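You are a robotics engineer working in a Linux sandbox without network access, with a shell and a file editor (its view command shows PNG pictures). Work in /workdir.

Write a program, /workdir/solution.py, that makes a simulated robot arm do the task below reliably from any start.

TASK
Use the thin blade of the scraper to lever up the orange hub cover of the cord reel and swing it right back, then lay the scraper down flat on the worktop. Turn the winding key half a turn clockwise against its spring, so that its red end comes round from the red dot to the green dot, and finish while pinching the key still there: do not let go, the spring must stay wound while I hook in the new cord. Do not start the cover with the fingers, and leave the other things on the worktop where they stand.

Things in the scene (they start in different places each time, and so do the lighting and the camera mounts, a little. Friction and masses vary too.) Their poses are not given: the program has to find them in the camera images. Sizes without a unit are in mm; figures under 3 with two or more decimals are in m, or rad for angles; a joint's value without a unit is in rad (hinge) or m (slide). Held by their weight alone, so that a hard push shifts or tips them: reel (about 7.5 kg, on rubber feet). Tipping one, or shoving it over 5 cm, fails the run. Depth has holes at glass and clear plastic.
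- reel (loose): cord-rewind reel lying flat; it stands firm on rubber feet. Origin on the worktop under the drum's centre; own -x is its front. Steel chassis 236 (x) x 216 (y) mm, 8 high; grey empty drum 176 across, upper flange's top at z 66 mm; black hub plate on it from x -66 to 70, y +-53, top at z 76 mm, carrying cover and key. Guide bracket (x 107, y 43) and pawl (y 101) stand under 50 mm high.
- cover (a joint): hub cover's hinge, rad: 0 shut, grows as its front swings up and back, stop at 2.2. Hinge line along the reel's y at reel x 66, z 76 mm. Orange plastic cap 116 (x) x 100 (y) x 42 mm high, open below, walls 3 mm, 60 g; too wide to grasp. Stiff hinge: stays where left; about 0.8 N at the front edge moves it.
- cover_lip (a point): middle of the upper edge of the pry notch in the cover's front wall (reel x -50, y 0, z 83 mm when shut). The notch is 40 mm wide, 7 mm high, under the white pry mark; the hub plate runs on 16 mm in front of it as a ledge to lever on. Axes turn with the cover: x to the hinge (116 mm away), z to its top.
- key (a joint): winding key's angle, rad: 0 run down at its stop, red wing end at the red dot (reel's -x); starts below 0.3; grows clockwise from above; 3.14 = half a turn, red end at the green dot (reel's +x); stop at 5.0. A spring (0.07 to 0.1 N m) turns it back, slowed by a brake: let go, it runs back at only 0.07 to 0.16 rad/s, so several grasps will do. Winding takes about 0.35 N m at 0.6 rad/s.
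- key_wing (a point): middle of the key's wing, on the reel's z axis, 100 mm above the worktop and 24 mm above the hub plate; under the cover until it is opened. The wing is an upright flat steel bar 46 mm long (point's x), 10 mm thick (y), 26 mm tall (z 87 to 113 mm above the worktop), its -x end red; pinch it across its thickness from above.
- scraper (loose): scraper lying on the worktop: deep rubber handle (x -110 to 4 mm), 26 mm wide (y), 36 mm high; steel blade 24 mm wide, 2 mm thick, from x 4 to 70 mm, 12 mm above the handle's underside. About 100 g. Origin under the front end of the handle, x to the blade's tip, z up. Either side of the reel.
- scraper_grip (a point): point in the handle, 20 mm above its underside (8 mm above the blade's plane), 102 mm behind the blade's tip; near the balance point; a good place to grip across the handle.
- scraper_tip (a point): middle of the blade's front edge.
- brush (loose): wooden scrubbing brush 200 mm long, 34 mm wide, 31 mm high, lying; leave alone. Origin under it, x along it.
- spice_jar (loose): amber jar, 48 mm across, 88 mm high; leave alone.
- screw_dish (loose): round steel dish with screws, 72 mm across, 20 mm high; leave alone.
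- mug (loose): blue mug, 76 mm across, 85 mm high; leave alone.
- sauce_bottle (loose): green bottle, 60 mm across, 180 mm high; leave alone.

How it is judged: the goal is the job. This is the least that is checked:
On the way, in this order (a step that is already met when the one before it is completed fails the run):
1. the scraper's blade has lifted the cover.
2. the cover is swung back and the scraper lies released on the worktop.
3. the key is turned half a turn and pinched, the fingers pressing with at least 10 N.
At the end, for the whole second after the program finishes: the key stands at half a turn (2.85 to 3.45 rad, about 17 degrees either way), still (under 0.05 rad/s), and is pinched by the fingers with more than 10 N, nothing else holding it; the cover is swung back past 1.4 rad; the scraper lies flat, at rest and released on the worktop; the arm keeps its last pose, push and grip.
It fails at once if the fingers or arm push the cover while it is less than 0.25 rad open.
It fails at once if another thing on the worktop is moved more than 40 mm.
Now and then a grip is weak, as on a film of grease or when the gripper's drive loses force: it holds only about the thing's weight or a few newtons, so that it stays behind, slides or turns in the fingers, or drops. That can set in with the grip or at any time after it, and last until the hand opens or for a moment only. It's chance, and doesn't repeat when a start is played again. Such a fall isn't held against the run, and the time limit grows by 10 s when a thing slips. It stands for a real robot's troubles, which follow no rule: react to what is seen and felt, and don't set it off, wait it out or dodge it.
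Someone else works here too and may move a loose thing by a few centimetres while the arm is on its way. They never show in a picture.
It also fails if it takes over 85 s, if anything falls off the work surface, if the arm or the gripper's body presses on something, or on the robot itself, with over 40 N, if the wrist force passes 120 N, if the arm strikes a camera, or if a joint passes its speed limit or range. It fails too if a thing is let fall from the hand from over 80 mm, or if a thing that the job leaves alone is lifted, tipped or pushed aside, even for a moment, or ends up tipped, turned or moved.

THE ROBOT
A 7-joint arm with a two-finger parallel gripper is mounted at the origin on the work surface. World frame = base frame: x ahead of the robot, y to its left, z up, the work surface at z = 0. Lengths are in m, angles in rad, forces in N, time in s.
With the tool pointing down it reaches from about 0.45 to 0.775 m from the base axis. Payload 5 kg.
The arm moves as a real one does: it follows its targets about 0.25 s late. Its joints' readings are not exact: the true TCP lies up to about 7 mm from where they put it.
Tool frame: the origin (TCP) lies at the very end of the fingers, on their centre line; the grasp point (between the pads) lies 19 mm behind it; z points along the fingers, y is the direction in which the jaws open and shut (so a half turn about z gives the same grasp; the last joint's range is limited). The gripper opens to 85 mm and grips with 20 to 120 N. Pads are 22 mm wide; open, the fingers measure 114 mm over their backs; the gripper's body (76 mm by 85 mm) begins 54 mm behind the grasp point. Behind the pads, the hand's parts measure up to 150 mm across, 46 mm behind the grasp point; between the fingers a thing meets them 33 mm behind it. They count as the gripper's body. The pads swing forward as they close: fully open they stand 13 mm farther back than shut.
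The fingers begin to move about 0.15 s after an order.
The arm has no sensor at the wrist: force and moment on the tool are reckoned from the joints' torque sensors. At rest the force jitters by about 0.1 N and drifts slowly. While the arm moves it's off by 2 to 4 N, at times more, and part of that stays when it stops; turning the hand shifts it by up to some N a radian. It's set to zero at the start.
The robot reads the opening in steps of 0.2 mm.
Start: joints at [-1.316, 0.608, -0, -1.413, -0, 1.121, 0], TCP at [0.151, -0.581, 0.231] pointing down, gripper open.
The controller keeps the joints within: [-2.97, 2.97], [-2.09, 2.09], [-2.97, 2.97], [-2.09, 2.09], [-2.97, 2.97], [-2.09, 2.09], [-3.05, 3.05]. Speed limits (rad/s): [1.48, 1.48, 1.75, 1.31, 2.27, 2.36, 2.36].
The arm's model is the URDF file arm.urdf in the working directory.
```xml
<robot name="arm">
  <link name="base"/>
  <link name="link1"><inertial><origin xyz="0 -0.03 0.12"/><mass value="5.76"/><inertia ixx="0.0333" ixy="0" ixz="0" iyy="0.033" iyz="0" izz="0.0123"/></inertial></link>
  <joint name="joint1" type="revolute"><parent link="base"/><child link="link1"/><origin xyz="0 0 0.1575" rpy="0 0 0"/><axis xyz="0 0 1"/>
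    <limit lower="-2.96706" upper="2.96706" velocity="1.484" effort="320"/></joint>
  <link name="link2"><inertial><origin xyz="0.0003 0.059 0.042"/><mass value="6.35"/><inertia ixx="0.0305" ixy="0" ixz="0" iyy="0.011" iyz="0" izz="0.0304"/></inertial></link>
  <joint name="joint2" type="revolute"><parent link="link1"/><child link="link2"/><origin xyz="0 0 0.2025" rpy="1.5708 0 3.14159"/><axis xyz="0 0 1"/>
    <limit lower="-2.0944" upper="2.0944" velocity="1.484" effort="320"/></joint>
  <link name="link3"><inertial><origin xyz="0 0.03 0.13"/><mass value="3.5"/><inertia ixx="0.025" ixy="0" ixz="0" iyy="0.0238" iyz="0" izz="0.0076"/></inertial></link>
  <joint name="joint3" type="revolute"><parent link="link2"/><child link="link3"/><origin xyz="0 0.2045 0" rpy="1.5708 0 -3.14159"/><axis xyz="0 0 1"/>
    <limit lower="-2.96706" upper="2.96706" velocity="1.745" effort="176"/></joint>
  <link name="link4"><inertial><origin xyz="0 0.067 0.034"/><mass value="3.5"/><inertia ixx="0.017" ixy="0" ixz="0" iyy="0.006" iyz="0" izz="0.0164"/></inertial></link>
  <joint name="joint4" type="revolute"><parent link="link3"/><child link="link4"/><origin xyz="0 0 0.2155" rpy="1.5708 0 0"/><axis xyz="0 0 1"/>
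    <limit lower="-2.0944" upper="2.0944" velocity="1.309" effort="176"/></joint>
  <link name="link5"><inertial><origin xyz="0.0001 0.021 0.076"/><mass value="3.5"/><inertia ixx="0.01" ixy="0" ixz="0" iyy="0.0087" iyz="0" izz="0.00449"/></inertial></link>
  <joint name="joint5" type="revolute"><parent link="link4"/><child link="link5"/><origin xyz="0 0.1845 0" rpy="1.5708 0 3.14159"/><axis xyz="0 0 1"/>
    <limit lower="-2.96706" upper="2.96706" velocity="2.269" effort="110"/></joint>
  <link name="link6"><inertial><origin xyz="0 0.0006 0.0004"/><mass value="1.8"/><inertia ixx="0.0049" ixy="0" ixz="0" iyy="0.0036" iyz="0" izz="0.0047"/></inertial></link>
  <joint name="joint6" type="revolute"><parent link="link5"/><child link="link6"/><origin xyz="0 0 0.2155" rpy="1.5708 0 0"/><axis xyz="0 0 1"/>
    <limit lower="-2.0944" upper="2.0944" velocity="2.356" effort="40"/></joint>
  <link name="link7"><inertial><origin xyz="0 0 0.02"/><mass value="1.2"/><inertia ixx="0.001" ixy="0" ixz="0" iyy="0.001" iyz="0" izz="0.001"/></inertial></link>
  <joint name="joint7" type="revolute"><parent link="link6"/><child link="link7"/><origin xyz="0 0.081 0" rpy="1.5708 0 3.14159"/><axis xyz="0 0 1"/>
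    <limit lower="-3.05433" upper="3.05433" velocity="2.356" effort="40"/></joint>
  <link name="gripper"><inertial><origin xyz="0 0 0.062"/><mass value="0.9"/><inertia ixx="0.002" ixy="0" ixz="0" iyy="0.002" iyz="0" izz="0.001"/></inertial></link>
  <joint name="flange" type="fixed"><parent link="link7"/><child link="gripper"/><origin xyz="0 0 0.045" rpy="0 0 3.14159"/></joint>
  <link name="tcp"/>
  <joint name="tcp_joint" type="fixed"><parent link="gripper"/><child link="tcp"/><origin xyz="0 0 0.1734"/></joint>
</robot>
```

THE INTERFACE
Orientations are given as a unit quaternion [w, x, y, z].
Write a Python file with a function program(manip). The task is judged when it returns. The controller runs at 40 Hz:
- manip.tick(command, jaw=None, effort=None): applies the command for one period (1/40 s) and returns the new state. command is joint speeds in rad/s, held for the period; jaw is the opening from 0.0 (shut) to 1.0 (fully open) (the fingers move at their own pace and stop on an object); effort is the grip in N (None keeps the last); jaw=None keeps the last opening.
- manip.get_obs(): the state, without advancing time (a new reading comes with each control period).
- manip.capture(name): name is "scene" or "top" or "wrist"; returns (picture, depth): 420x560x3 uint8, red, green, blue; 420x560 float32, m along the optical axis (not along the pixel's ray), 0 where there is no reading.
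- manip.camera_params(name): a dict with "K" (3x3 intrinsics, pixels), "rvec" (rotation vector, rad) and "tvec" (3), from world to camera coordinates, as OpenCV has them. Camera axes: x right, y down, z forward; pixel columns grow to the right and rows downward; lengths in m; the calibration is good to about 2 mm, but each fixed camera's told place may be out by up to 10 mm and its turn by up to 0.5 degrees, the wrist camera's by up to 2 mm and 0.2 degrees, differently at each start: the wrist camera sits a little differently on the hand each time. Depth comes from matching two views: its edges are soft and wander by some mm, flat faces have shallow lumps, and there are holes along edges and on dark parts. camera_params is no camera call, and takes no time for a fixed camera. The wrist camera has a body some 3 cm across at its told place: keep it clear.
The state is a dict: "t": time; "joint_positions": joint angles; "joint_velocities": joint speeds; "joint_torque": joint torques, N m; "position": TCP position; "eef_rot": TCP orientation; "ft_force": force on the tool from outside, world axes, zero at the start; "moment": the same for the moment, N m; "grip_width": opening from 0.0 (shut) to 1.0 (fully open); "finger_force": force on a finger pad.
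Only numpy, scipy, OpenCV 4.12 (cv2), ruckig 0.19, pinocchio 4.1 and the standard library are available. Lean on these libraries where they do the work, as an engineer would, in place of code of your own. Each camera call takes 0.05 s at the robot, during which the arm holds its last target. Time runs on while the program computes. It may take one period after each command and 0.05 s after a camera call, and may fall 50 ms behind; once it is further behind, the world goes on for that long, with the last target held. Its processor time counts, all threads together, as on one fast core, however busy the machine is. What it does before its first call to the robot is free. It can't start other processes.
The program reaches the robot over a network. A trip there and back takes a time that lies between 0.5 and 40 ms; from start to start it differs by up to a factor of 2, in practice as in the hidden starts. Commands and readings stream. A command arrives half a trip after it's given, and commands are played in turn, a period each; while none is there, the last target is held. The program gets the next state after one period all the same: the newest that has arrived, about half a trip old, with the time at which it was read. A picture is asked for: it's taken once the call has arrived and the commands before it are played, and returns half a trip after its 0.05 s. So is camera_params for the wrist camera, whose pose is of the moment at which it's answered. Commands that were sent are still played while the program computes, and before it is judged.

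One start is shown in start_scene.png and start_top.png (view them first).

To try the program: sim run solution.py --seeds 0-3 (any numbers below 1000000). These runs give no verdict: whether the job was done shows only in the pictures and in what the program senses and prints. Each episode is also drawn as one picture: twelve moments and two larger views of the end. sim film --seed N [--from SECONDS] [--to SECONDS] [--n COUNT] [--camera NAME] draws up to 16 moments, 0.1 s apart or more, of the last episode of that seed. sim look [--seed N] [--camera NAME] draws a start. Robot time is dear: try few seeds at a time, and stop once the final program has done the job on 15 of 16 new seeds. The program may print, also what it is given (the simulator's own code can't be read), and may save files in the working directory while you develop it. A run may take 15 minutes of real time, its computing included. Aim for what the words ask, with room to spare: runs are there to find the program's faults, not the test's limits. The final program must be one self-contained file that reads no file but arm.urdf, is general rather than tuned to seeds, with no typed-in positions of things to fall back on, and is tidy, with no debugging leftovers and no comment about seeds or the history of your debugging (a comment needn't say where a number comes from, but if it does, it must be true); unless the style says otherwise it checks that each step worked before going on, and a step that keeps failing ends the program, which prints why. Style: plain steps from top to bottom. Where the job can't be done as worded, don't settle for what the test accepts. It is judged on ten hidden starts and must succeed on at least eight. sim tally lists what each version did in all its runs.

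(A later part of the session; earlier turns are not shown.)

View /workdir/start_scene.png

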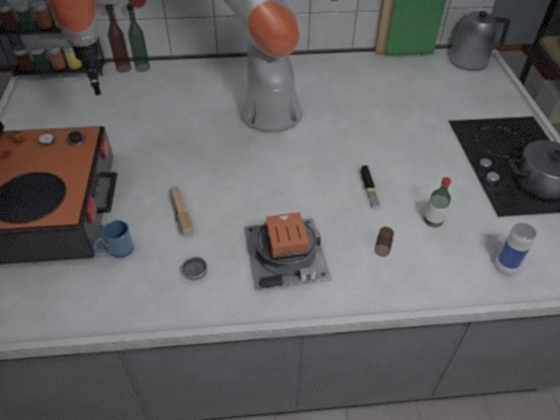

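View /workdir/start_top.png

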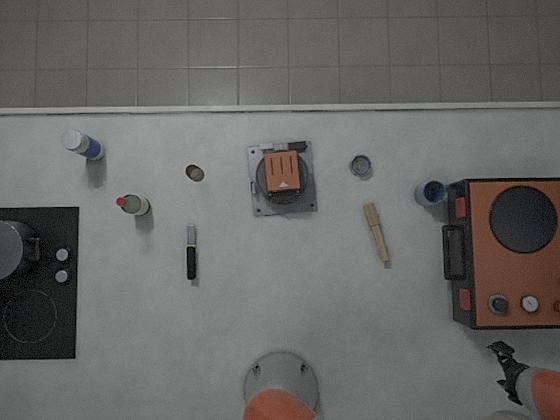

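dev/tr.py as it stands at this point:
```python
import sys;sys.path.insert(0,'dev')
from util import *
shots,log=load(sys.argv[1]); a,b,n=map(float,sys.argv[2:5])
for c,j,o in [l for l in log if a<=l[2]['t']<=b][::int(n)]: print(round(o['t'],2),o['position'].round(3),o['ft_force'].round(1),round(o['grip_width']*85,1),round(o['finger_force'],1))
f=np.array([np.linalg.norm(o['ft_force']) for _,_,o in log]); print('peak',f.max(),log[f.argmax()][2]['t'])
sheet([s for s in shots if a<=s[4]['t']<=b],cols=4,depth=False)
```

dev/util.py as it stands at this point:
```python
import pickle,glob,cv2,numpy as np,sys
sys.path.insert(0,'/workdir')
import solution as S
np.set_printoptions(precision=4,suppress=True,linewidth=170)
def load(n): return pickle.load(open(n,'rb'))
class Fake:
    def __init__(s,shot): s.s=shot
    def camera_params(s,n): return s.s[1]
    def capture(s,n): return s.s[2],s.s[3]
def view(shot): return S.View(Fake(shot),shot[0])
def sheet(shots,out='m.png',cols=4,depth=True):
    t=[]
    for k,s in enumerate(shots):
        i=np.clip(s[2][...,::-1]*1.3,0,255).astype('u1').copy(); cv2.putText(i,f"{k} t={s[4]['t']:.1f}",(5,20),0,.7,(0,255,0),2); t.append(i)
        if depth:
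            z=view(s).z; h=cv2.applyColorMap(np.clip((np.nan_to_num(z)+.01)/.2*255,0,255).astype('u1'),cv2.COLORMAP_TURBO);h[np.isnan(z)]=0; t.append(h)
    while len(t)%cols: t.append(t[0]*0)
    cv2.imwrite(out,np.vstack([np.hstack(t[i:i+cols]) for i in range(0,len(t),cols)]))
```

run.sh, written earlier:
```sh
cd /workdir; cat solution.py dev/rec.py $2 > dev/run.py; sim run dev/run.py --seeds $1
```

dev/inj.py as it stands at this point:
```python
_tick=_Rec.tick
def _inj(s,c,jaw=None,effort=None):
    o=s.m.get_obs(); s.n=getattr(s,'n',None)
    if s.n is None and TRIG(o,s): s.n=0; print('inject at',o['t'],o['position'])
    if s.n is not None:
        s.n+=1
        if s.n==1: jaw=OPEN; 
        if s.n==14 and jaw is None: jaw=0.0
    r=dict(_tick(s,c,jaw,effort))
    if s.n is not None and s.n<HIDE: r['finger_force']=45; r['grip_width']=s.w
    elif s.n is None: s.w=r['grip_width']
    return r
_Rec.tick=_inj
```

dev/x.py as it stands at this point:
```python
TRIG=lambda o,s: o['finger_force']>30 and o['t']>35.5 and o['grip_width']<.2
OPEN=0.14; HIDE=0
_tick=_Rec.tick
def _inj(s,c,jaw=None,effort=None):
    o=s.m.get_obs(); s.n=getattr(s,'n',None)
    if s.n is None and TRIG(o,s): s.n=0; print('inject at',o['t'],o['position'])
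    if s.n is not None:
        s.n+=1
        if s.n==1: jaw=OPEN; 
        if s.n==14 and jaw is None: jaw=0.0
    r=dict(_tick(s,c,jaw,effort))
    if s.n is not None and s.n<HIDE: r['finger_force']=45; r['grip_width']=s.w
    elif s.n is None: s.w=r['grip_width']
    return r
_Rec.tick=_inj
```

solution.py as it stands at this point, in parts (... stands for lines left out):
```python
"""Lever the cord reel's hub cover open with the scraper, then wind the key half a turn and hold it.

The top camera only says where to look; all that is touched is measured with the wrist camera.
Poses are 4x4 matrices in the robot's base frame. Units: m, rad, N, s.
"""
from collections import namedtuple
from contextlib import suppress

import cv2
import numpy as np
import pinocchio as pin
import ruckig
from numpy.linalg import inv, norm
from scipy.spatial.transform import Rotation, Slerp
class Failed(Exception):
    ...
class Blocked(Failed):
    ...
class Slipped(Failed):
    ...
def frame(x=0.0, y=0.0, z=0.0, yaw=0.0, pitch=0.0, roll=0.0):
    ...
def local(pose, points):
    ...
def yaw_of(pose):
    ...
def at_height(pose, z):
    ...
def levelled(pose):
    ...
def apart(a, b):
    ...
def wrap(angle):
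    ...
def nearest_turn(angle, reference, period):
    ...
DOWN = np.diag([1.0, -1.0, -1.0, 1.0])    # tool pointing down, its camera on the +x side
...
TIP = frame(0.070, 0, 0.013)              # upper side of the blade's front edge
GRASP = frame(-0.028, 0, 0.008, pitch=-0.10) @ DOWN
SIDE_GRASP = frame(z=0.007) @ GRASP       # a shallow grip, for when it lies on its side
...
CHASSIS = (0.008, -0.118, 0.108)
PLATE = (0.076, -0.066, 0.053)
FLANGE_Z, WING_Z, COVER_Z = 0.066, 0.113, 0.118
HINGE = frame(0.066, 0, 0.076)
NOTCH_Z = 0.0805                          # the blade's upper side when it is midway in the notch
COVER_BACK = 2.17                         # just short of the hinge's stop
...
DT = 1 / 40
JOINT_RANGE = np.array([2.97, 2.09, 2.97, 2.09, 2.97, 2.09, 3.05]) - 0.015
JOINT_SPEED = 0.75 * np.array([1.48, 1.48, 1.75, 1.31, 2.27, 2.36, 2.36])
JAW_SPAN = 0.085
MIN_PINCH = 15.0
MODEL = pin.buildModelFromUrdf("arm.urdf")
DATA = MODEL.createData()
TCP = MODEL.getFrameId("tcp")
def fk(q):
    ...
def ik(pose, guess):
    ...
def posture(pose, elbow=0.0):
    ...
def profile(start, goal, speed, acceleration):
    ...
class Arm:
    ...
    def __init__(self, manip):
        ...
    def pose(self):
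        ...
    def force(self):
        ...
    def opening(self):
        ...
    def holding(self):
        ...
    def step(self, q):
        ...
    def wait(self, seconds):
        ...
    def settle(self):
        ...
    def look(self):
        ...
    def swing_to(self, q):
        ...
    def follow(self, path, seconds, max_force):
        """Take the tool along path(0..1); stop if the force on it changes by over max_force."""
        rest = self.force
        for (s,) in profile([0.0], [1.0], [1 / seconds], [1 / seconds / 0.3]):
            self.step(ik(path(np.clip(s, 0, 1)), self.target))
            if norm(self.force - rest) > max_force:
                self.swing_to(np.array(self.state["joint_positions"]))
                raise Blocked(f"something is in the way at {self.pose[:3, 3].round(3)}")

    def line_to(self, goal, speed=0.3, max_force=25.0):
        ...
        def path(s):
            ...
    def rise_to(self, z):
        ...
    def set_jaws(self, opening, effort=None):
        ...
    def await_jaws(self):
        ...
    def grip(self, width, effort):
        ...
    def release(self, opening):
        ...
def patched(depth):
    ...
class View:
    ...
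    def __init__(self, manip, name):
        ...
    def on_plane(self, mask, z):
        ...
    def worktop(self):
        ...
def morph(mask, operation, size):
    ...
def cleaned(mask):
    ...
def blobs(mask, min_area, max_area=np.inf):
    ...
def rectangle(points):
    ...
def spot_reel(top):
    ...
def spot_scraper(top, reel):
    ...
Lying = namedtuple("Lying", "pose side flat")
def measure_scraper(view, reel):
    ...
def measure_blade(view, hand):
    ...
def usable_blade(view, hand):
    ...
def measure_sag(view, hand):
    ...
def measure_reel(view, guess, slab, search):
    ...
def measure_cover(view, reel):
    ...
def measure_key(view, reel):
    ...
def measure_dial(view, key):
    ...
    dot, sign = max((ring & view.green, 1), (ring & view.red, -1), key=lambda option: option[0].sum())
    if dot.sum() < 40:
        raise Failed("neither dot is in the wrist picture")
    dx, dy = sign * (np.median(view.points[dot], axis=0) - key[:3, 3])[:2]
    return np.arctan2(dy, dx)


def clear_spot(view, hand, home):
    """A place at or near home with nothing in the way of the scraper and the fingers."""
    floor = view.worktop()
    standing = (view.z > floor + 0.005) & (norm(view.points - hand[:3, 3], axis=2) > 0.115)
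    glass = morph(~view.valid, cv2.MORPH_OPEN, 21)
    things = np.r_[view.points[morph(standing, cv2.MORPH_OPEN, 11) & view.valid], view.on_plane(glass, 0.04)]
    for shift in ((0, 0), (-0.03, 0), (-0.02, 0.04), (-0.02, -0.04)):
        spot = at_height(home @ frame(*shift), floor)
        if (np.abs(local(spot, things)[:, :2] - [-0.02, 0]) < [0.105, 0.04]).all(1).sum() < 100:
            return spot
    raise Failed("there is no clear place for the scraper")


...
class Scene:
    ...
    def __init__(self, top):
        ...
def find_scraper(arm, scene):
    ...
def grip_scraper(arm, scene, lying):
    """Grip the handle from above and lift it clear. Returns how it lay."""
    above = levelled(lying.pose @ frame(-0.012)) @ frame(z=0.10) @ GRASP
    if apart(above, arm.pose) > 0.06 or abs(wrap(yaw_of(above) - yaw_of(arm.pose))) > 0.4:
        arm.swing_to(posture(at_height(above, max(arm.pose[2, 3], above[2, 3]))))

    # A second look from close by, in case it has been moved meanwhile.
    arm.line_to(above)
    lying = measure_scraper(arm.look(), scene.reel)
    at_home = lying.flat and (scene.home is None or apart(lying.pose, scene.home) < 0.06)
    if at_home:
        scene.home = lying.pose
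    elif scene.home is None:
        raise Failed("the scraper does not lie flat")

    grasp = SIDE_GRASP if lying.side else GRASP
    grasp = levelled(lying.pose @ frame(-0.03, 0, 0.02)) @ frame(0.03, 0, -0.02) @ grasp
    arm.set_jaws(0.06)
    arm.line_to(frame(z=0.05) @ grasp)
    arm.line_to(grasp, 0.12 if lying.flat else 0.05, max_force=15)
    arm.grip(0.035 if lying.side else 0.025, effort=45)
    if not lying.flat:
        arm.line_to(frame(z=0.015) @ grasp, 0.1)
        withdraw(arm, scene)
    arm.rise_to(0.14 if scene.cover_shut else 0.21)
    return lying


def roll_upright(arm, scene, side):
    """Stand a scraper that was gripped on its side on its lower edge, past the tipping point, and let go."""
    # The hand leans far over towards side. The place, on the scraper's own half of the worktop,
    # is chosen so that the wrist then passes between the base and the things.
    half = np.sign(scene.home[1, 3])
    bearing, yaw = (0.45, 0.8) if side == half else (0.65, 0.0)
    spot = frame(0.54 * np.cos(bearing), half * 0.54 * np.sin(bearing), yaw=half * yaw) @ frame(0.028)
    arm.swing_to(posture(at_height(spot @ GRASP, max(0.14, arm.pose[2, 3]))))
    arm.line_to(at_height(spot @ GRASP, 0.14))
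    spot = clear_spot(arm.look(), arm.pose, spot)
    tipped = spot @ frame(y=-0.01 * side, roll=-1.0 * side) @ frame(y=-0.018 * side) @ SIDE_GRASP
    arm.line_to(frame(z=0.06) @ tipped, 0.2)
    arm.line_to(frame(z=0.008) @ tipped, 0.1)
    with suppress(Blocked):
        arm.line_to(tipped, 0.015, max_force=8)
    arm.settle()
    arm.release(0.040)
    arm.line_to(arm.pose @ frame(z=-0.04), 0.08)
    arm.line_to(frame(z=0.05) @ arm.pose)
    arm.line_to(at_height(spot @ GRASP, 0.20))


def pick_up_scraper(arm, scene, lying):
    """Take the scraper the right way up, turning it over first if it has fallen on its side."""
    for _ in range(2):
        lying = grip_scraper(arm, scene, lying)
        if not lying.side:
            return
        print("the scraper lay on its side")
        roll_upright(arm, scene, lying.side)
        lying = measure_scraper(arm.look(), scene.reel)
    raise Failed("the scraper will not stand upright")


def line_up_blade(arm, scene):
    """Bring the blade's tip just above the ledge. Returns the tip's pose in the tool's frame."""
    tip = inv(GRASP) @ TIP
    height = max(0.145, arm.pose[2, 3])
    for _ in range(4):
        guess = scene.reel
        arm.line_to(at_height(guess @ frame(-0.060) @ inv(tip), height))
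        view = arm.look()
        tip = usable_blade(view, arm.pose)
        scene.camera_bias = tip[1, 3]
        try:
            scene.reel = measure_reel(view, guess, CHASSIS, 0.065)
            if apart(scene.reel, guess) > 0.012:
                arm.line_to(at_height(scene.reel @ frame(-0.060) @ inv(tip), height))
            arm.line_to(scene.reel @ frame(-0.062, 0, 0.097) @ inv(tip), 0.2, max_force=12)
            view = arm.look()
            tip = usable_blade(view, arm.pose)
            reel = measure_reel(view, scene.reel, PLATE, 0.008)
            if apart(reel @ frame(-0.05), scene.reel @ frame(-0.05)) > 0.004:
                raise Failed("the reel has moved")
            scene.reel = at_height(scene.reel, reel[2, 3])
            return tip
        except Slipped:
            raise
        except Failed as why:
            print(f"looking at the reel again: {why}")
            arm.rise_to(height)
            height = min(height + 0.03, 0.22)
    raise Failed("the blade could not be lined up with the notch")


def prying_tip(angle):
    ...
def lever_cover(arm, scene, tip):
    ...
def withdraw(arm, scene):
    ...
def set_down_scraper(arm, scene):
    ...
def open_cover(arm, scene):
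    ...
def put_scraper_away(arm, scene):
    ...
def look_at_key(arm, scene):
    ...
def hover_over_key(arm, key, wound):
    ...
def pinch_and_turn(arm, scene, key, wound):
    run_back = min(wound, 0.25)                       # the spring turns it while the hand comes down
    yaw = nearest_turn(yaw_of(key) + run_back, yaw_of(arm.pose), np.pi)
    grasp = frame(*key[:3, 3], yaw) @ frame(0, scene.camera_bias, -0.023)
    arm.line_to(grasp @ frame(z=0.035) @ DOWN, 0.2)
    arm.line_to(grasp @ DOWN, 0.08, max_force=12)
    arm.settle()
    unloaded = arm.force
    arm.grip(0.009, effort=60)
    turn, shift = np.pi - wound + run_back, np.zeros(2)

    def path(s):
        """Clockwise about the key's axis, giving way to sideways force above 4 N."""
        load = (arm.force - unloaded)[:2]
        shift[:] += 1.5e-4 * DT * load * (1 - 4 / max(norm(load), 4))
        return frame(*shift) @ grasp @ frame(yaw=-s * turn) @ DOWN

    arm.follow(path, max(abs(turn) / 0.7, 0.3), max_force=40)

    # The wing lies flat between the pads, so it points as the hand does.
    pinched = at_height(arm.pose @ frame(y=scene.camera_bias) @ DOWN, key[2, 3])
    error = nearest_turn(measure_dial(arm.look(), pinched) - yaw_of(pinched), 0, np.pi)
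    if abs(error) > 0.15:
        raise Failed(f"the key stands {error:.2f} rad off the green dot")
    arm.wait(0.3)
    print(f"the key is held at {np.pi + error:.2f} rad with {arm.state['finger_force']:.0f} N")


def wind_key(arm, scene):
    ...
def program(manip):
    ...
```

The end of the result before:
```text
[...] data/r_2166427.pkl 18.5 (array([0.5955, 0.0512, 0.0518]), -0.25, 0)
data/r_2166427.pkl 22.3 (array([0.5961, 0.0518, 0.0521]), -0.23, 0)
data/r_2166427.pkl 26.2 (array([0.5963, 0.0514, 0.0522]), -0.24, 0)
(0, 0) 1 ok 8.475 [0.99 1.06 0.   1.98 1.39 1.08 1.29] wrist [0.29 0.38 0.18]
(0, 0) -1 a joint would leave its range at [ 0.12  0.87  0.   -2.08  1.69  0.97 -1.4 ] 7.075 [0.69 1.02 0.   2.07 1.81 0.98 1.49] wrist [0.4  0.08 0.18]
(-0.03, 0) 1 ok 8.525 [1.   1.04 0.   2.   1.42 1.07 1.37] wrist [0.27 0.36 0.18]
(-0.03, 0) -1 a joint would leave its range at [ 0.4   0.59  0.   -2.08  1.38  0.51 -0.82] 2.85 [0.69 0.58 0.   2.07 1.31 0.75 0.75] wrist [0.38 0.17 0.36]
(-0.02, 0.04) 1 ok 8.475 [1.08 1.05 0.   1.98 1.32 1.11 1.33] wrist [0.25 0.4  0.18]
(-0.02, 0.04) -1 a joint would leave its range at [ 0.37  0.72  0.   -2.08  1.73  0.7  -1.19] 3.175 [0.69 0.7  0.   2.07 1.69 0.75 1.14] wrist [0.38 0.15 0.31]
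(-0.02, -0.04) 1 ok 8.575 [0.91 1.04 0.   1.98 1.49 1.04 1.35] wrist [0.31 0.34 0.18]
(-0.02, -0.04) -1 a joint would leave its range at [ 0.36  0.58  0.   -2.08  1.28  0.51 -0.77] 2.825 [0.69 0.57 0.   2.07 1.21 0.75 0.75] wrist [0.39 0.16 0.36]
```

```bash
cd /workdir; python - <<'E'
s=open('solution.py').read()
s=s.replace('''    bearing, yaw = (0.45, 0.8) if side == half else (0.65, 0.0)
    spot = frame(0.54 * np.cos(bearing), half * 0.54 * np.sin(bearing), yaw=half * yaw) @ frame(0.028)
''','''    radius, bearing, yaw = (0.54, 0.45, 0.8) if side == half else (0.585, 0.63, 0.12)
    spot = frame(yaw=half * bearing) @ frame(radius, yaw=half * (yaw - bearing)) @ frame(0.028)
''')
open('solution.py','w').write(s)
s=open('dev/inj.py').read()
s=s.replace("    if s.n is not None:\n","    if s.n is not None:\n        if jaw is not None: s.n=99\n")
open('dev/inj.py','w').write(s)
E
mv data/r_* old/
mk(){ (echo "TRIG=lambda o,s: $1"; echo "OPEN=$2; HIDE=$3"; cat dev/inj.py) > dev/x.py; }
H="o['finger_force']>30"
mk "$H and o['t']>6.5 and abs(o['position'][1])<0.2" 0.4 14; bash dev/run.sh 20-20 dev/x.py
mk "$H and o['t']>13 and o['position'][2]>0.105 and len(s.shots)==5" 0.4 14; bash dev/run.sh 21-21 dev/x.py
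mk "$H and o['t']>16 and o['position'][2]<0.175 and len(s.shots)==7" 0.4 14; bash dev/run.sh 22-22 dev/x.py
mk "$H and o['t']>35.5 and o['grip_width']<.2" 0.14 0; bash dev/run.sh 23-23 dev/x.py
```

```text
seed 20: ran (49.2 s, 0.12 s of it while the program computed)
  peaks (forces smoothed over 0.04 s; joint_speed as a share of its limit): {'wrist_N': 18.6, 'joint_speed': 0.74}; upsets: ['scraper was moved 26 mm at 1.6 s']
  printed:
    inject at 8.1333 [ 0.4758 -0.1996  0.1423]
    opening the cover: the grip gave way: 0 N, 34.0 mm open
    the cover is back at 2.13 rad
    the scraper lies flat on the worktop
    the key is held at 3.13 rad with 60 N
    saved data/r_2170562.pkl t 47.9
seed 20 drawn, picture: /workdir/pics/film_27_20.png
1 run
seed 21: ran (70.13 s, 0.42 s of it while the program computed)
  peaks (forces smoothed over 0.04 s; joint_speed as a share of its limit): {'wrist_N': 20.23, 'joint_speed': 0.75}
  printed:
    inject at 14.2083 [0.5693 0.0595 0.1055]
    opening the cover: the grip gave way: 0 N, 34.0 mm open
    opening the cover: the scraper has shifted in the fingers
    the cover is back at 2.13 rad
    the scraper lies flat on the worktop
    the key is held at 3.11 rad with 60 N
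    saved data/r_2171462.pkl t 68.7417
seed 21 drawn, picture: /workdir/pics/film_28_21.png
1 run
seed 22: ran (33.17 s, 0.15 s of it while the program computed)
  peaks (forces smoothed over 0.04 s; joint_speed as a share of its limit): {'wrist_N': 113.51, 'joint_speed': 0.69}
  printed:
    inject at 18.1417 [ 0.6769 -0.0338  0.1749]
    opening the cover: the grip gave way: 0 N, 34.0 mm open
    opening the cover: something is in the way at [ 0.675 -0.062  0.11 ]
    opening the cover: something is in the way at [ 0.676 -0.062  0.109]
    opening the cover: something is in the way at [ 0.675 -0.062  0.11 ]
    stopped: something is in the way at [ 0.676 -0.062  0.109]
    saved data/r_2172050.pkl t 31.875
seed 22 drawn, picture: /workdir/pics/film_29_22.png
1 run
seed 23: ran (48.63 s, 0.23 s of it while the program computed)
  peaks (forces smoothed over 0.04 s; joint_speed as a share of its limit): {'wrist_N': 17.83, 'joint_speed': 0.75}; upsets: ['scraper was moved 27 mm at 2.6 s']
  printed:
    the cover is back at 2.13 rad
    the scraper lies flat on the worktop
    inject at 35.525 [0.6784 0.0268 0.0948]
    winding the key: the grip gave way: 0 N, 10.9 mm open
    the key is held at 3.07 rad with 59 N
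    saved data/r_2172725.pkl t 47.2833
seed 23 drawn, picture: /workdir/pics/film_30_23.png
1 run
```

```bash
cd /workdir; python dev/tr.py data/r_2172050.pkl 22 32 4; python - <<'E'
import sys;sys.path.insert(0,'dev')
from util import *
shots,_=load('data/r_2172050.pkl'); sheet(shots[7:],cols=4); r=S.spot_reel(view(shots[0]))
for s in shots[7:]: print(S.measure_scraper(view(s),r))
E
```

View /workdir/m.png

View /workdir/pics/film_29_22.png

```text
22.02 [ 0.64  -0.037  0.3  ] [1.2 0.4 0.2] 85.0 0.0
22.17 [ 0.64  -0.037  0.3  ] [1.2 0.4 0.2] 85.0 0.0
22.27 [ 0.64  -0.038  0.299] [1.  0.7 0.8] 85.0 0.0
22.37 [ 0.641 -0.038  0.296] [1.  0.8 1.7] 85.0 0.0
22.47 [ 0.643 -0.041  0.287] [0.8 1.  1.8] 85.0 0.0
22.57 [ 0.647 -0.045  0.271] [0.2 0.8 3.5] 85.0 0.0
22.67 [ 0.652 -0.05   0.25 ] [ 1.4 -0.6  0.4] 85.0 0.0
22.77 [ 0.656 -0.055  0.228] [ 1.  -0.7 -0.4] 85.0 0.0
22.87 [ 0.66  -0.059  0.211] [ 0.3 -1.2 -0.1] 85.0 0.0
22.97 [ 0.662 -0.062  0.2  ] [ 0.4 -1.2 -0.2] 85.0 0.0
23.07 [ 0.663 -0.063  0.195] [ 1.3 -0.4 -0.1] 85.0 0.0
23.17 [ 0.664 -0.064  0.192] [ 0.9 -0.7  0.1] 85.0 0.0
23.27 [ 0.664 -0.064  0.19 ] [ 0.3 -0.5  0.3] 85.0 0.0
23.37 [ 0.664 -0.064  0.19 ] [ 0.4 -0.5  0.6] 85.0 0.0
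23.52 [ 0.664 -0.064  0.189] [ 0.1 -0.3  0.5] 85.0 0.0
23.62 [ 0.664 -0.064  0.189] [ 0.1 -0.2  0.7] 82.6 0.0
23.72 [ 0.665 -0.064  0.187] [ 0.4 -0.5  1.8] 69.4 0.0
23.82 [ 0.666 -0.064  0.182] [ 1.2 -0.4  1.6] 60.1 0.0
23.92 [ 0.669 -0.064  0.171] [ 0.7 -0.5  1.1] 60.1 0.0
24.02 [ 0.671 -0.063  0.161] [ 0.2 -0.7  0.9] 60.1 0.0
24.12 [ 0.673 -0.063  0.153] [ 0.8 -0.6  0.7] 60.1 0.0
24.22 [ 0.674 -0.062  0.149] [-0.2 -1.   0.8] 60.1 0.0
24.32 [ 0.674 -0.062  0.146] [ 0.4 -0.5  0.8] 60.1 0.0
24.42 [ 0.675 -0.062  0.144] [ 0.2 -0.4  1.3] 60.1 0.0
24.52 [ 0.675 -0.062  0.14 ] [0.2 0.1 1.6] 60.1 0.0
24.62 [ 0.675 -0.062  0.136] [0.6 0.3 1.5] 60.1 0.0
24.72 [ 0.675 -0.062  0.132] [0.4 0.1 1.9] 60.1 0.0
24.82 [ 0.675 -0.062  0.127] [0.4 0.6 1.7] 60.1 0.0
24.92 [ 0.675 -0.062  0.122] [0.4 0.5 1.7] 60.1 0.0
25.02 [ 0.675 -0.062  0.117] [-0.3 -0.   1.6] 60.1 0.0
25.12 [ 0.675 -0.062  0.112] [-0.8 -0.1  0.9] 60.1 0.0
25.22 [ 0.675 -0.062  0.108] [-13.5   1.5  65.7] 60.1 32.2
25.32 [ 0.676 -0.062  0.107] [-27.5   2.1 114. ] 60.1 56.1
25.42 [ 0.676 -0.062  0.107] [-26.9   1.3  99.6] 60.1 48.9
25.52 [ 0.676 -0.062  0.108] [-17.6   0.3  61.3] 60.1 30.0
25.62 [ 0.675 -0.062  0.109] [-9.8 -0.3 32.6] 60.1 15.8
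25.72 [ 0.675 -0.062  0.11 ] [-6.2 -0.4 18.6] 60.1 8.8
25.82 [ 0.675 -0.062  0.11 ] [-7.6 -0.5 21. ] 60.1 10.1
25.92 [ 0.675 -0.062  0.11 ] [-7.4 -1.  14.3] 60.1 6.8
26.02 [ 0.675 -0.062  0.113] [ 0.6 -0.  -0.7] 60.1 0.0
26.12 [ 0.676 -0.062  0.122] [-0.2  0.3 -1.5] 60.1 0.0
26.22 [ 0.676 -0.062  0.139] [ 1.1 -1.   0. ] 60.1 0.0
26.32 [ 0.676 -0.062  0.158] [ 1.5 -0.4  0.7] 60.1 0.0
26.42 [ 0.676 -0.062  0.175] [ 0.6 -1.3  1.7] 60.1 0.0
26.52 [ 0.676 -0.062  0.187] [ 1.6 -0.2  1.4] 60.1 0.0
26.62 [ 0.676 -0.062  0.194] [ 1.  -0.3  1. ] 62.5 0.0
26.72 [ 0.676 -0.062  0.198] [ 1.  -0.4  0.8] 76.1 0.0
26.82 [ 0.676 -0.062  0.203] [ 0.9 -0.1  0.6] 84.9 0.0
26.92 [ 0.676 -0.062  0.21 ] [ 0.6 -0.4  0.7] 85.0 0.0
27.02 [ 0.676 -0.062  0.214] [ 1.  -0.9  0.2] 85.0 0.0
27.12 [ 0.676 -0.062  0.218] [ 1.1 -0.6 -0.6] 85.0 0.0
27.22 [ 0.674 -0.061  0.223] [ 1.3 -1.4 -2. ] 85.0 0.0
27.32 [ 0.67  -0.058  0.234] [ 1.9 -1.9 -1.2] 85.0 0.0
27.42 [ 0.663 -0.052  0.252] [ 1.7 -1.7 -0.5] 85.0 0.0
27.52 [ 0.654 -0.046  0.271] [ 0.8 -1.1  1.6] 85.0 0.0
27.62 [ 0.648 -0.042  0.285] [ 0.7 -0.4  0.9] 85.0 0.0
27.72 [ 0.644 -0.04   0.293] [1.  0.3 0.7] 85.0 0.0
27.82 [ 0.642 -0.039  0.296] [ 1.1  0.6 -0.6] 85.0 0.0
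27.92 [ 0.641 -0.038  0.298] [ 1.4 -0.2 -0.9] 85.0 0.0
28.02 [ 0.64  -0.038  0.299] [ 1.2 -0.3 -1.1] 85.0 0.0
28.12 [ 0.64  -0.038  0.3  ] [ 1.3 -0.2 -1.1] 85.0 0.0
28.27 [ 0.64  -0.037  0.3  ] [ 1.4 -0.3 -0.9] 85.0 0.0
28.38 [ 0.64  -0.038  0.3  ] [ 1.4 -0.2 -0.5] 85.0 0.0
28.48 [ 0.64  -0.038  0.297] [1.  0.  0.6] 85.0 0.0
28.57 [ 0.642 -0.04   0.29 ] [0.4 0.  1.7] 85.0 0.0
28.68 [ 0.646 -0.043  0.275] [ 0.4 -0.8  2. ] 85.0 0.0
28.77 [ 0.65  -0.048  0.255] [ 0.8 -1.2  0.7] 85.0 0.0
28.88 [ 0.655 -0.054  0.233] [ 0.6 -0.5  0.4] 85.0 0.0
28.98 [ 0.659 -0.058  0.215] [ 1.4 -0.6 -0. ] 85.0 0.0
29.07 [ 0.661 -0.061  0.202] [ 0.7 -0.2  1. ] 85.0 0.0
29.18 [ 0.663 -0.063  0.195] [ 0.1 -0.6  0.6] 85.0 0.0
29.27 [ 0.663 -0.064  0.192] [-0.  -1.2  1.3] 85.0 0.0
29.38 [ 0.664 -0.064  0.19 ] [ 0.1 -1.5  1.3] 85.0 0.0
29.48 [ 0.664 -0.064  0.19 ] [ 0.2 -1.9  1.3] 85.0 0.0
29.62 [ 0.664 -0.064  0.189] [ 0.  -1.5  1. ] 85.0 0.0
29.73 [ 0.664 -0.065  0.189] [ 0.  -1.6  1.1] 85.0 0.0
29.82 [ 0.664 -0.064  0.188] [-0.3 -1.7  1.7] 76.2 0.0
29.93 [ 0.665 -0.064  0.185] [-0.  -1.6  1.8] 62.3 0.0
30.02 [ 0.667 -0.064  0.177] [ 0.2 -1.5  1.8] 60.1 0.0
30.12 [ 0.67  -0.063  0.166] [ 1.  -0.8  0.9] 60.1 0.0
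30.23 [ 0.672 -0.062  0.156] [ 1.5 -0.5 -0.3] 60.1 0.0
30.32 [ 0.674 -0.062  0.151] [ 1.1 -0.1 -0.2] 60.1 0.0
30.43 [ 0.675 -0.062  0.148] [1.3 0.1 0.3] 60.1 0.0
30.52 [ 0.675 -0.062  0.145] [1.5 0.  0.6] 60.1 0.0
30.62 [ 0.675 -0.062  0.142] [1.4 0.1 0.6] 60.1 0.0
30.73 [ 0.675 -0.062  0.138] [ 1.2 -0.   1.4] 60.1 0.0
30.82 [ 0.675 -0.062  0.134] [0.9 0.1 1.3] 60.1 0.0
30.93 [ 0.675 -0.062  0.129] [1.4 0.2 0.8] 60.1 0.0
31.02 [ 0.675 -0.062  0.124] [1.9 0.  1.1] 60.1 0.0
31.12 [ 0.675 -0.062  0.12 ] [ 2.1 -0.5  1.2] 60.1 0.0
31.23 [ 0.675 -0.062  0.115] [ 1.6 -1.3  0.5] 60.1 0.0
31.32 [ 0.675 -0.062  0.11 ] [-0.6  0.5 23.9] 60.1 12.2
31.43 [ 0.676 -0.062  0.107] [-18.    2.3  91.3] 60.1 45.2
31.52 [ 0.677 -0.062  0.107] [-25.4   1.5 109.7] 60.1 54.1
31.62 [ 0.677 -0.062  0.108] [-18.8   0.5  76. ] 60.1 37.4
31.73 [ 0.676 -0.062  0.109] [-10.5  -0.3  43.9] 60.1 21.7
31.82 [ 0.676 -0.062  0.11 ] [-4.5 -1.2 20.4] 60.1 10.0
peak 119.93355929206446 25.3417
Lying(pose=array([[ 0.9697, -0.2436, -0.0184,  0.703 ],
       [ 0.2436,  0.9699, -0.0045, -0.0549],
       [ 0.0189, -0.0001,  0.9998,  0.0813],
       [ 0.    ,  0.    ,  0.    ,  1.    ]]), side=np.float64(1.0), flat=np.False_)
Lying(pose=array([[ 0.9675, -0.2521, -0.0174,  0.7022],
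       [ 0.2521,  0.9677, -0.0044, -0.055 ],
       [ 0.018 , -0.0001,  0.9998,  0.0806],
       [ 0.    ,  0.    ,  0.    ,  1.    ]]), side=np.float64(1.0), flat=np.False_)
Lying(pose=array([[ 0.9683, -0.2492, -0.0159,  0.7029],
       [ 0.2491,  0.9685, -0.0039, -0.0547],
       [ 0.0163, -0.0002,  0.9999,  0.0811],
       [ 0.    ,  0.    ,  0.    ,  1.    ]]), side=np.float64(1.0), flat=np.False_)
Lying(pose=array([[ 0.9687, -0.2477, -0.0163,  0.7027],
       [ 0.2477,  0.9688, -0.0041, -0.0548],
       [ 0.0168, -0.    ,  0.9999,  0.0806],
       [ 0.    ,  0.    ,  0.    ,  1.    ]]), side=np.float64(1.0), flat=np.False_)
```

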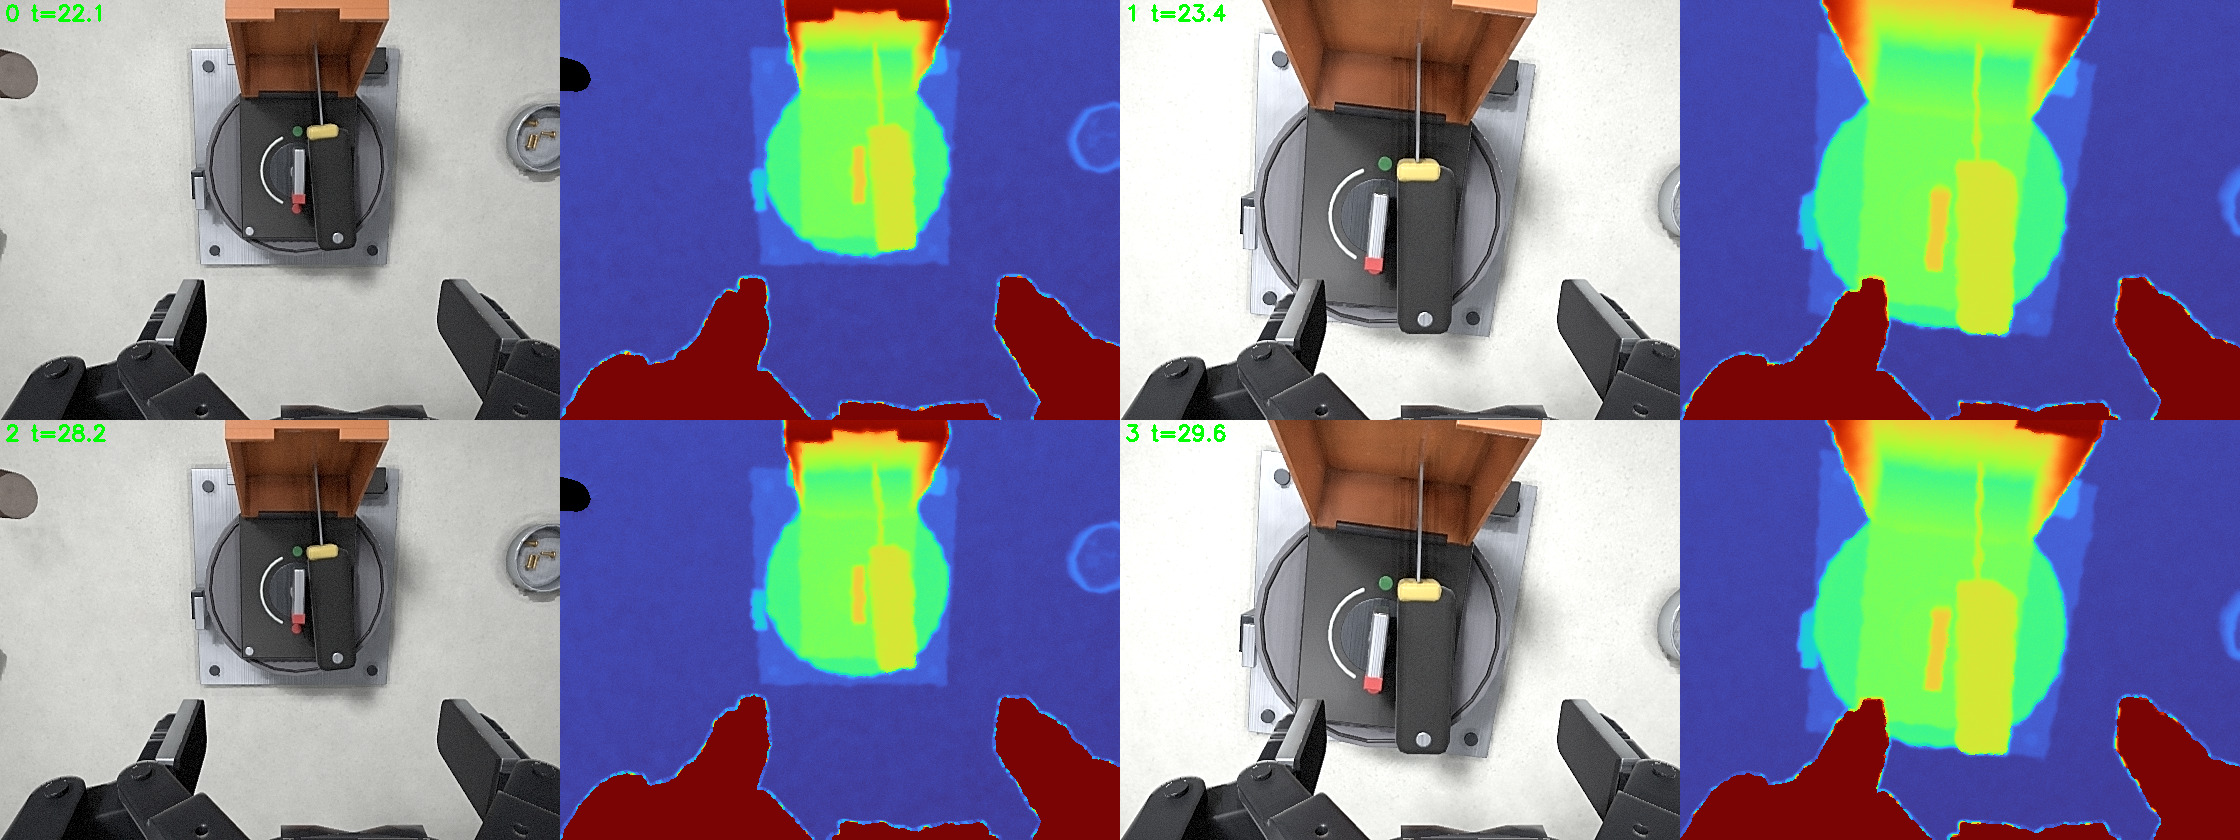

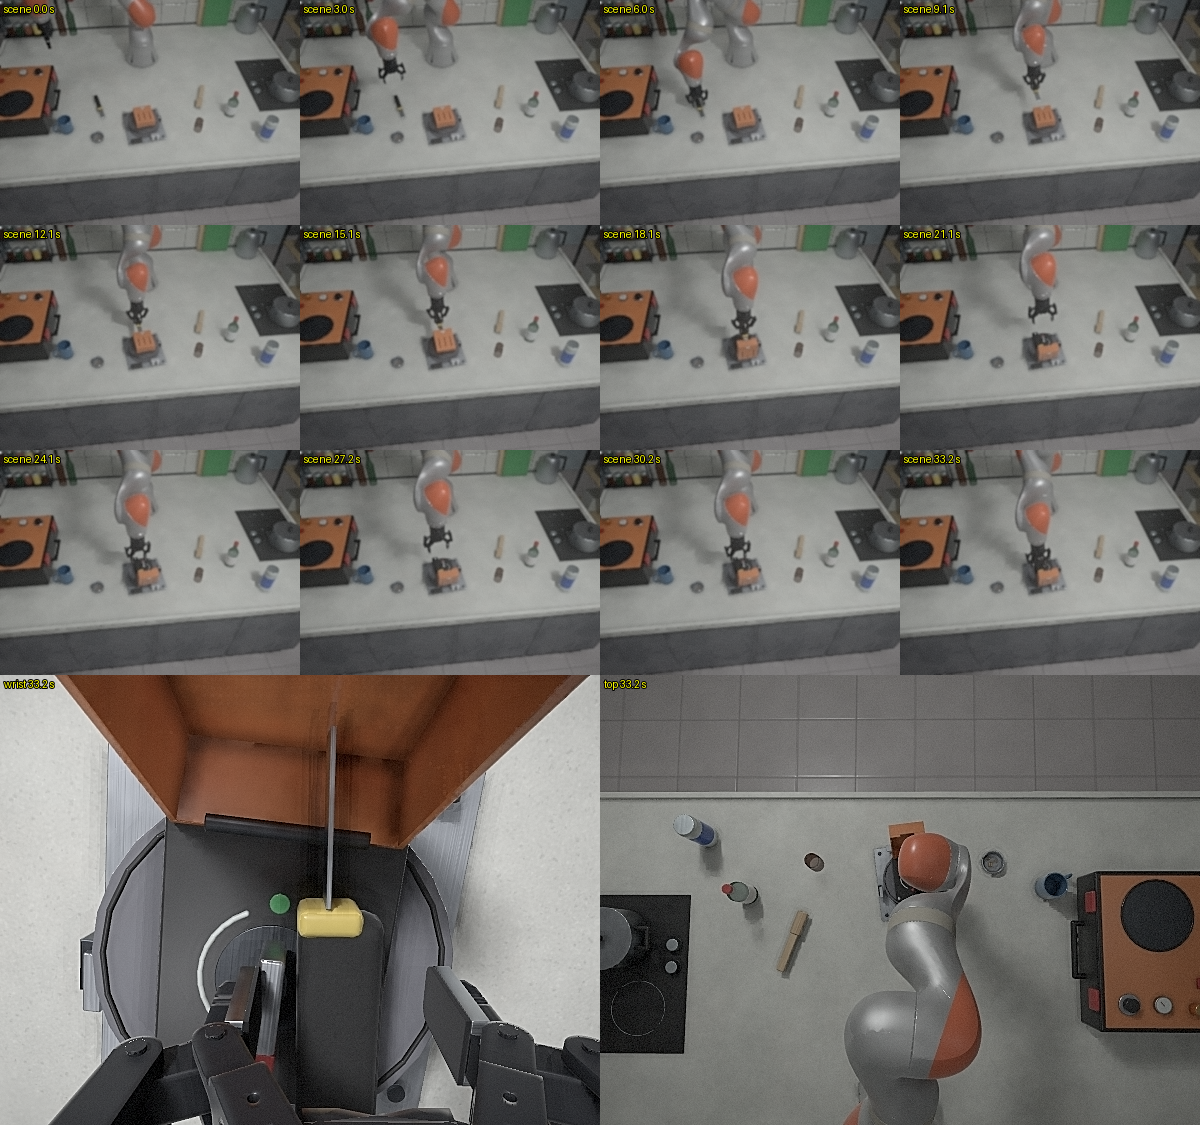

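```bash
cd /workdir; python - <<'E'
s=open('solution.py').read()
def rep(a,b):
    global s
    assert s.count(a)==1,a
    s=s.replace(a,b)
rep('''        """Take the tool along path(0..1); stop if the force on it changes by over max_force."""
        rest = self.force
''','''        """Take the tool along path(0..1); recoil if the force on it changes by over max_force."""
        rest = self.force
        trail = deque([np.array(self.state["joint_positions"])], maxlen=4)
''')
rep('''                self.swing_to(np.array(self.state["joint_positions"]))
                raise Blocked(f"something is in the way at {self.pose[:3, 3].round(3)}")
''','''                self.step(trail[0])
                self.settle()
                raise Blocked(f"something is in the way at {self.pose[:3, 3].round(3)}")
            trail.append(np.array(self.state["joint_positions"]))
''')
rep("import namedtuple","import deque, namedtuple")
rep('''def clear_spot(''','''def clear_grasp(view, lying, width):
    """A tool pose on the handle, as near its balance point as leaves room for both fingers."""
    points = view.points[view.z < view.eye[2] - 0.17]
    for x in (-0.030, -0.045, -0.060, -0.075, -0.090):
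        middle = levelled(lying.pose @ frame(x, 0, 0.02)) @ frame(0.03, 0, -0.02)
        grasp = middle @ (SIDE_GRASP if lying.side else GRASP)
        along, across, depth = local(grasp, points).T
        in_the_way = (np.abs(along) < 0.016) & (np.abs(np.abs(across) - width / 2 - 0.017) < 0.012) & (depth < 0.002)
        if in_the_way.sum() < 40:
            return grasp
    raise Failed("the fingers have no room beside the handle")


def clear_spot(''')
rep('''    lying = measure_scraper(arm.look(), scene.reel)
    at_home = lying.flat and (scene.home is None or apart(lying.pose, scene.home) < 0.06)
    if at_home:
''','''    view = arm.look()
    lying = measure_scraper(view, scene.reel)
    if lying.flat and (scene.home is None or apart(lying.pose, scene.home) < 0.06):
''')
rep('''    grasp = SIDE_GRASP if lying.side else GRASP
    grasp = levelled(lying.pose @ frame(-0.03, 0, 0.02)) @ frame(0.03, 0, -0.02) @ grasp
    arm.set_jaws(0.06)
    arm.line_to(frame(z=0.05) @ grasp)
    arm.line_to(grasp, 0.12 if lying.flat else 0.05, max_force=15)
    arm.grip(0.035 if lying.side else 0.025, effort=45)
''','''    width = 0.036 if lying.side else 0.026
    grasp = clear_grasp(view, lying, width)
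    arm.set_jaws(width + 0.022)
    arm.line_to(frame(z=0.045) @ grasp)
    arm.line_to(grasp, 0.08 if lying.flat else 0.04, max_force=12)
    arm.grip(width, effort=45)
''')
rep("arm.grip(0.009, effort=60)","arm.grip(0.010, effort=60)")
rep("arm.line_to(grasp @ DOWN, 0.08, max_force=12)","arm.line_to(grasp @ DOWN, 0.06, max_force=12)")
open('solution.py','w').write(s)
E
python - <<'E'
import sys;sys.path.insert(0,'dev')
from util import *
for f in sorted(glob.glob('data/r_*'))+sorted(glob.glob('old/r_216[12]*')):
    shots,_=load(f); r=S.spot_reel(view(shots[0])); out=[]
    for s in shots[1:]:
        if s[4]['grip_width']>.6:
            v=view(s)
            try:
                m=S.measure_scraper(v,r)
                if s[4]['position'][2]-m.pose[2,3]<.125: out.append(float(S.local(m.pose,S.clear_grasp(v,m,.036 if m.side else .026)[:3,3])[0].round(3)))
            except S.Failed as e: out.append(str(e))
    print(f,out)
E
mv data/r_* old/
mk(){ (echo "TRIG=lambda o,s: $1"; echo "OPEN=$2; HIDE=$3"; cat dev/inj.py) > dev/x.py; }
H="o['finger_force']>30"
mk "$H and o['t']>16 and o['position'][2]<0.175 and len(s.shots)==7" 0.4 14; bash dev/run.sh 22-22 dev/x.py
mk "$H and o['t']>6.5 and abs(o['position'][1])<0.23" 0.45 14; bash dev/run.sh 24-26 dev/x.py
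```

```text
data/r_2170562.pkl [-0.028, -0.028]
data/r_2171462.pkl [-0.028, -0.033, -0.028]
data/r_2172050.pkl [-0.028, -0.088, -0.088]
data/r_2172725.pkl [-0.028]
old/r_2161362.pkl [-0.028]
old/r_2161375.pkl [-0.028]
old/r_2161376.pkl [-0.028]
old/r_2161606.pkl [-0.028, -0.028]
old/r_2161918.pkl ['the fingers have no room beside the handle']
old/r_2161938.pkl [-0.028]
old/r_2162109.pkl [-0.028, 'the fingers have no room beside the handle']
old/r_2162160.pkl [-0.028]
seed 22: ran (81.9 s, 0.3 s of it while the program computed)
  peaks (forces smoothed over 0.04 s; joint_speed as a share of its limit): {'wrist_N': 9.87, 'joint_speed': 0.69}
  printed:
    inject at 18.175 [ 0.6776 -0.0338  0.1749]
    opening the cover: the grip gave way: 0 N, 34.0 mm open
    the scraper lay on its side
    opening the cover: the fingers have no room beside the handle
    the scraper lay on its side
    opening the cover: the fingers have no room beside the handle
    the scraper lay on its side
    opening the cover: the fingers have no room beside the handle
    stopped: the cover could not be opened
    saved data/r_2174876.pkl t 80.4583
seed 22 drawn, picture: /workdir/pics/film_31_22.png
1 run
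seed 24: ran (72.25 s, 0.35 s of it while the program computed)
  peaks (forces smoothed over 0.04 s; joint_speed as a share of its limit): {'wrist_N': 27.44, 'joint_speed': 0.75}; upsets: ['scraper was moved 35 mm at 2.7 s']
  printed:
    inject at 9.2333 [0.4797 0.2244 0.1418]
    opening the cover: the grip gave way: 0 N, 38.3 mm open
    opening the cover: the grip gave way: 9 N, 25.7 mm open
    the cover is back at 2.13 rad
    the scraper lies flat on the worktop
    the key is held at 3.07 rad with 60 N
    saved data/r_2176509.pkl t 70.85
seed 25: ran (51.19 s, 0.36 s of it while the program computed)
  peaks (forces smoothed over 0.04 s; joint_speed as a share of its limit): {'wrist_N': 12.77, 'joint_speed': 0.75}
  printed:
    inject at 8.9917 [0.4574 0.2263 0.1411]
    opening the cover: the grip gave way: 0 N, 38.3 mm open
    the cover is back at 2.13 rad
    the scraper lies flat on the worktop
    the key is held at 3.11 rad with 60 N
    saved data/r_2176074.pkl t 49.8083
seed 26: ran (62.89 s, 0.17 s of it while the program computed)
  peaks (forces smoothed over 0.04 s; joint_speed as a share of its limit): {'wrist_N': 12.8, 'joint_speed': 0.7}
  printed:
    inject at 7.9167 [ 0.5082 -0.2265  0.1416]
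    opening the cover: the grip gave way: 0 N, 38.3 mm open
    the scraper lay on its side
    opening the cover: the scraper is not in the wrist picture
    opening the cover: the grip gave way: 11 N, 35.4 mm open
    the scraper lay on its side
    opening the cover: the fingers have no room beside the handle
    stopped: the cover could not be opened
    saved data/r_2176430.pkl t 61.475
seed 24 drawn, picture: /workdir/pics/film_34_24.png
seed 25 drawn, picture: /workdir/pics/film_34_25.png
seed 26 drawn, picture: /workdir/pics/film_34_26.png
3 run
```

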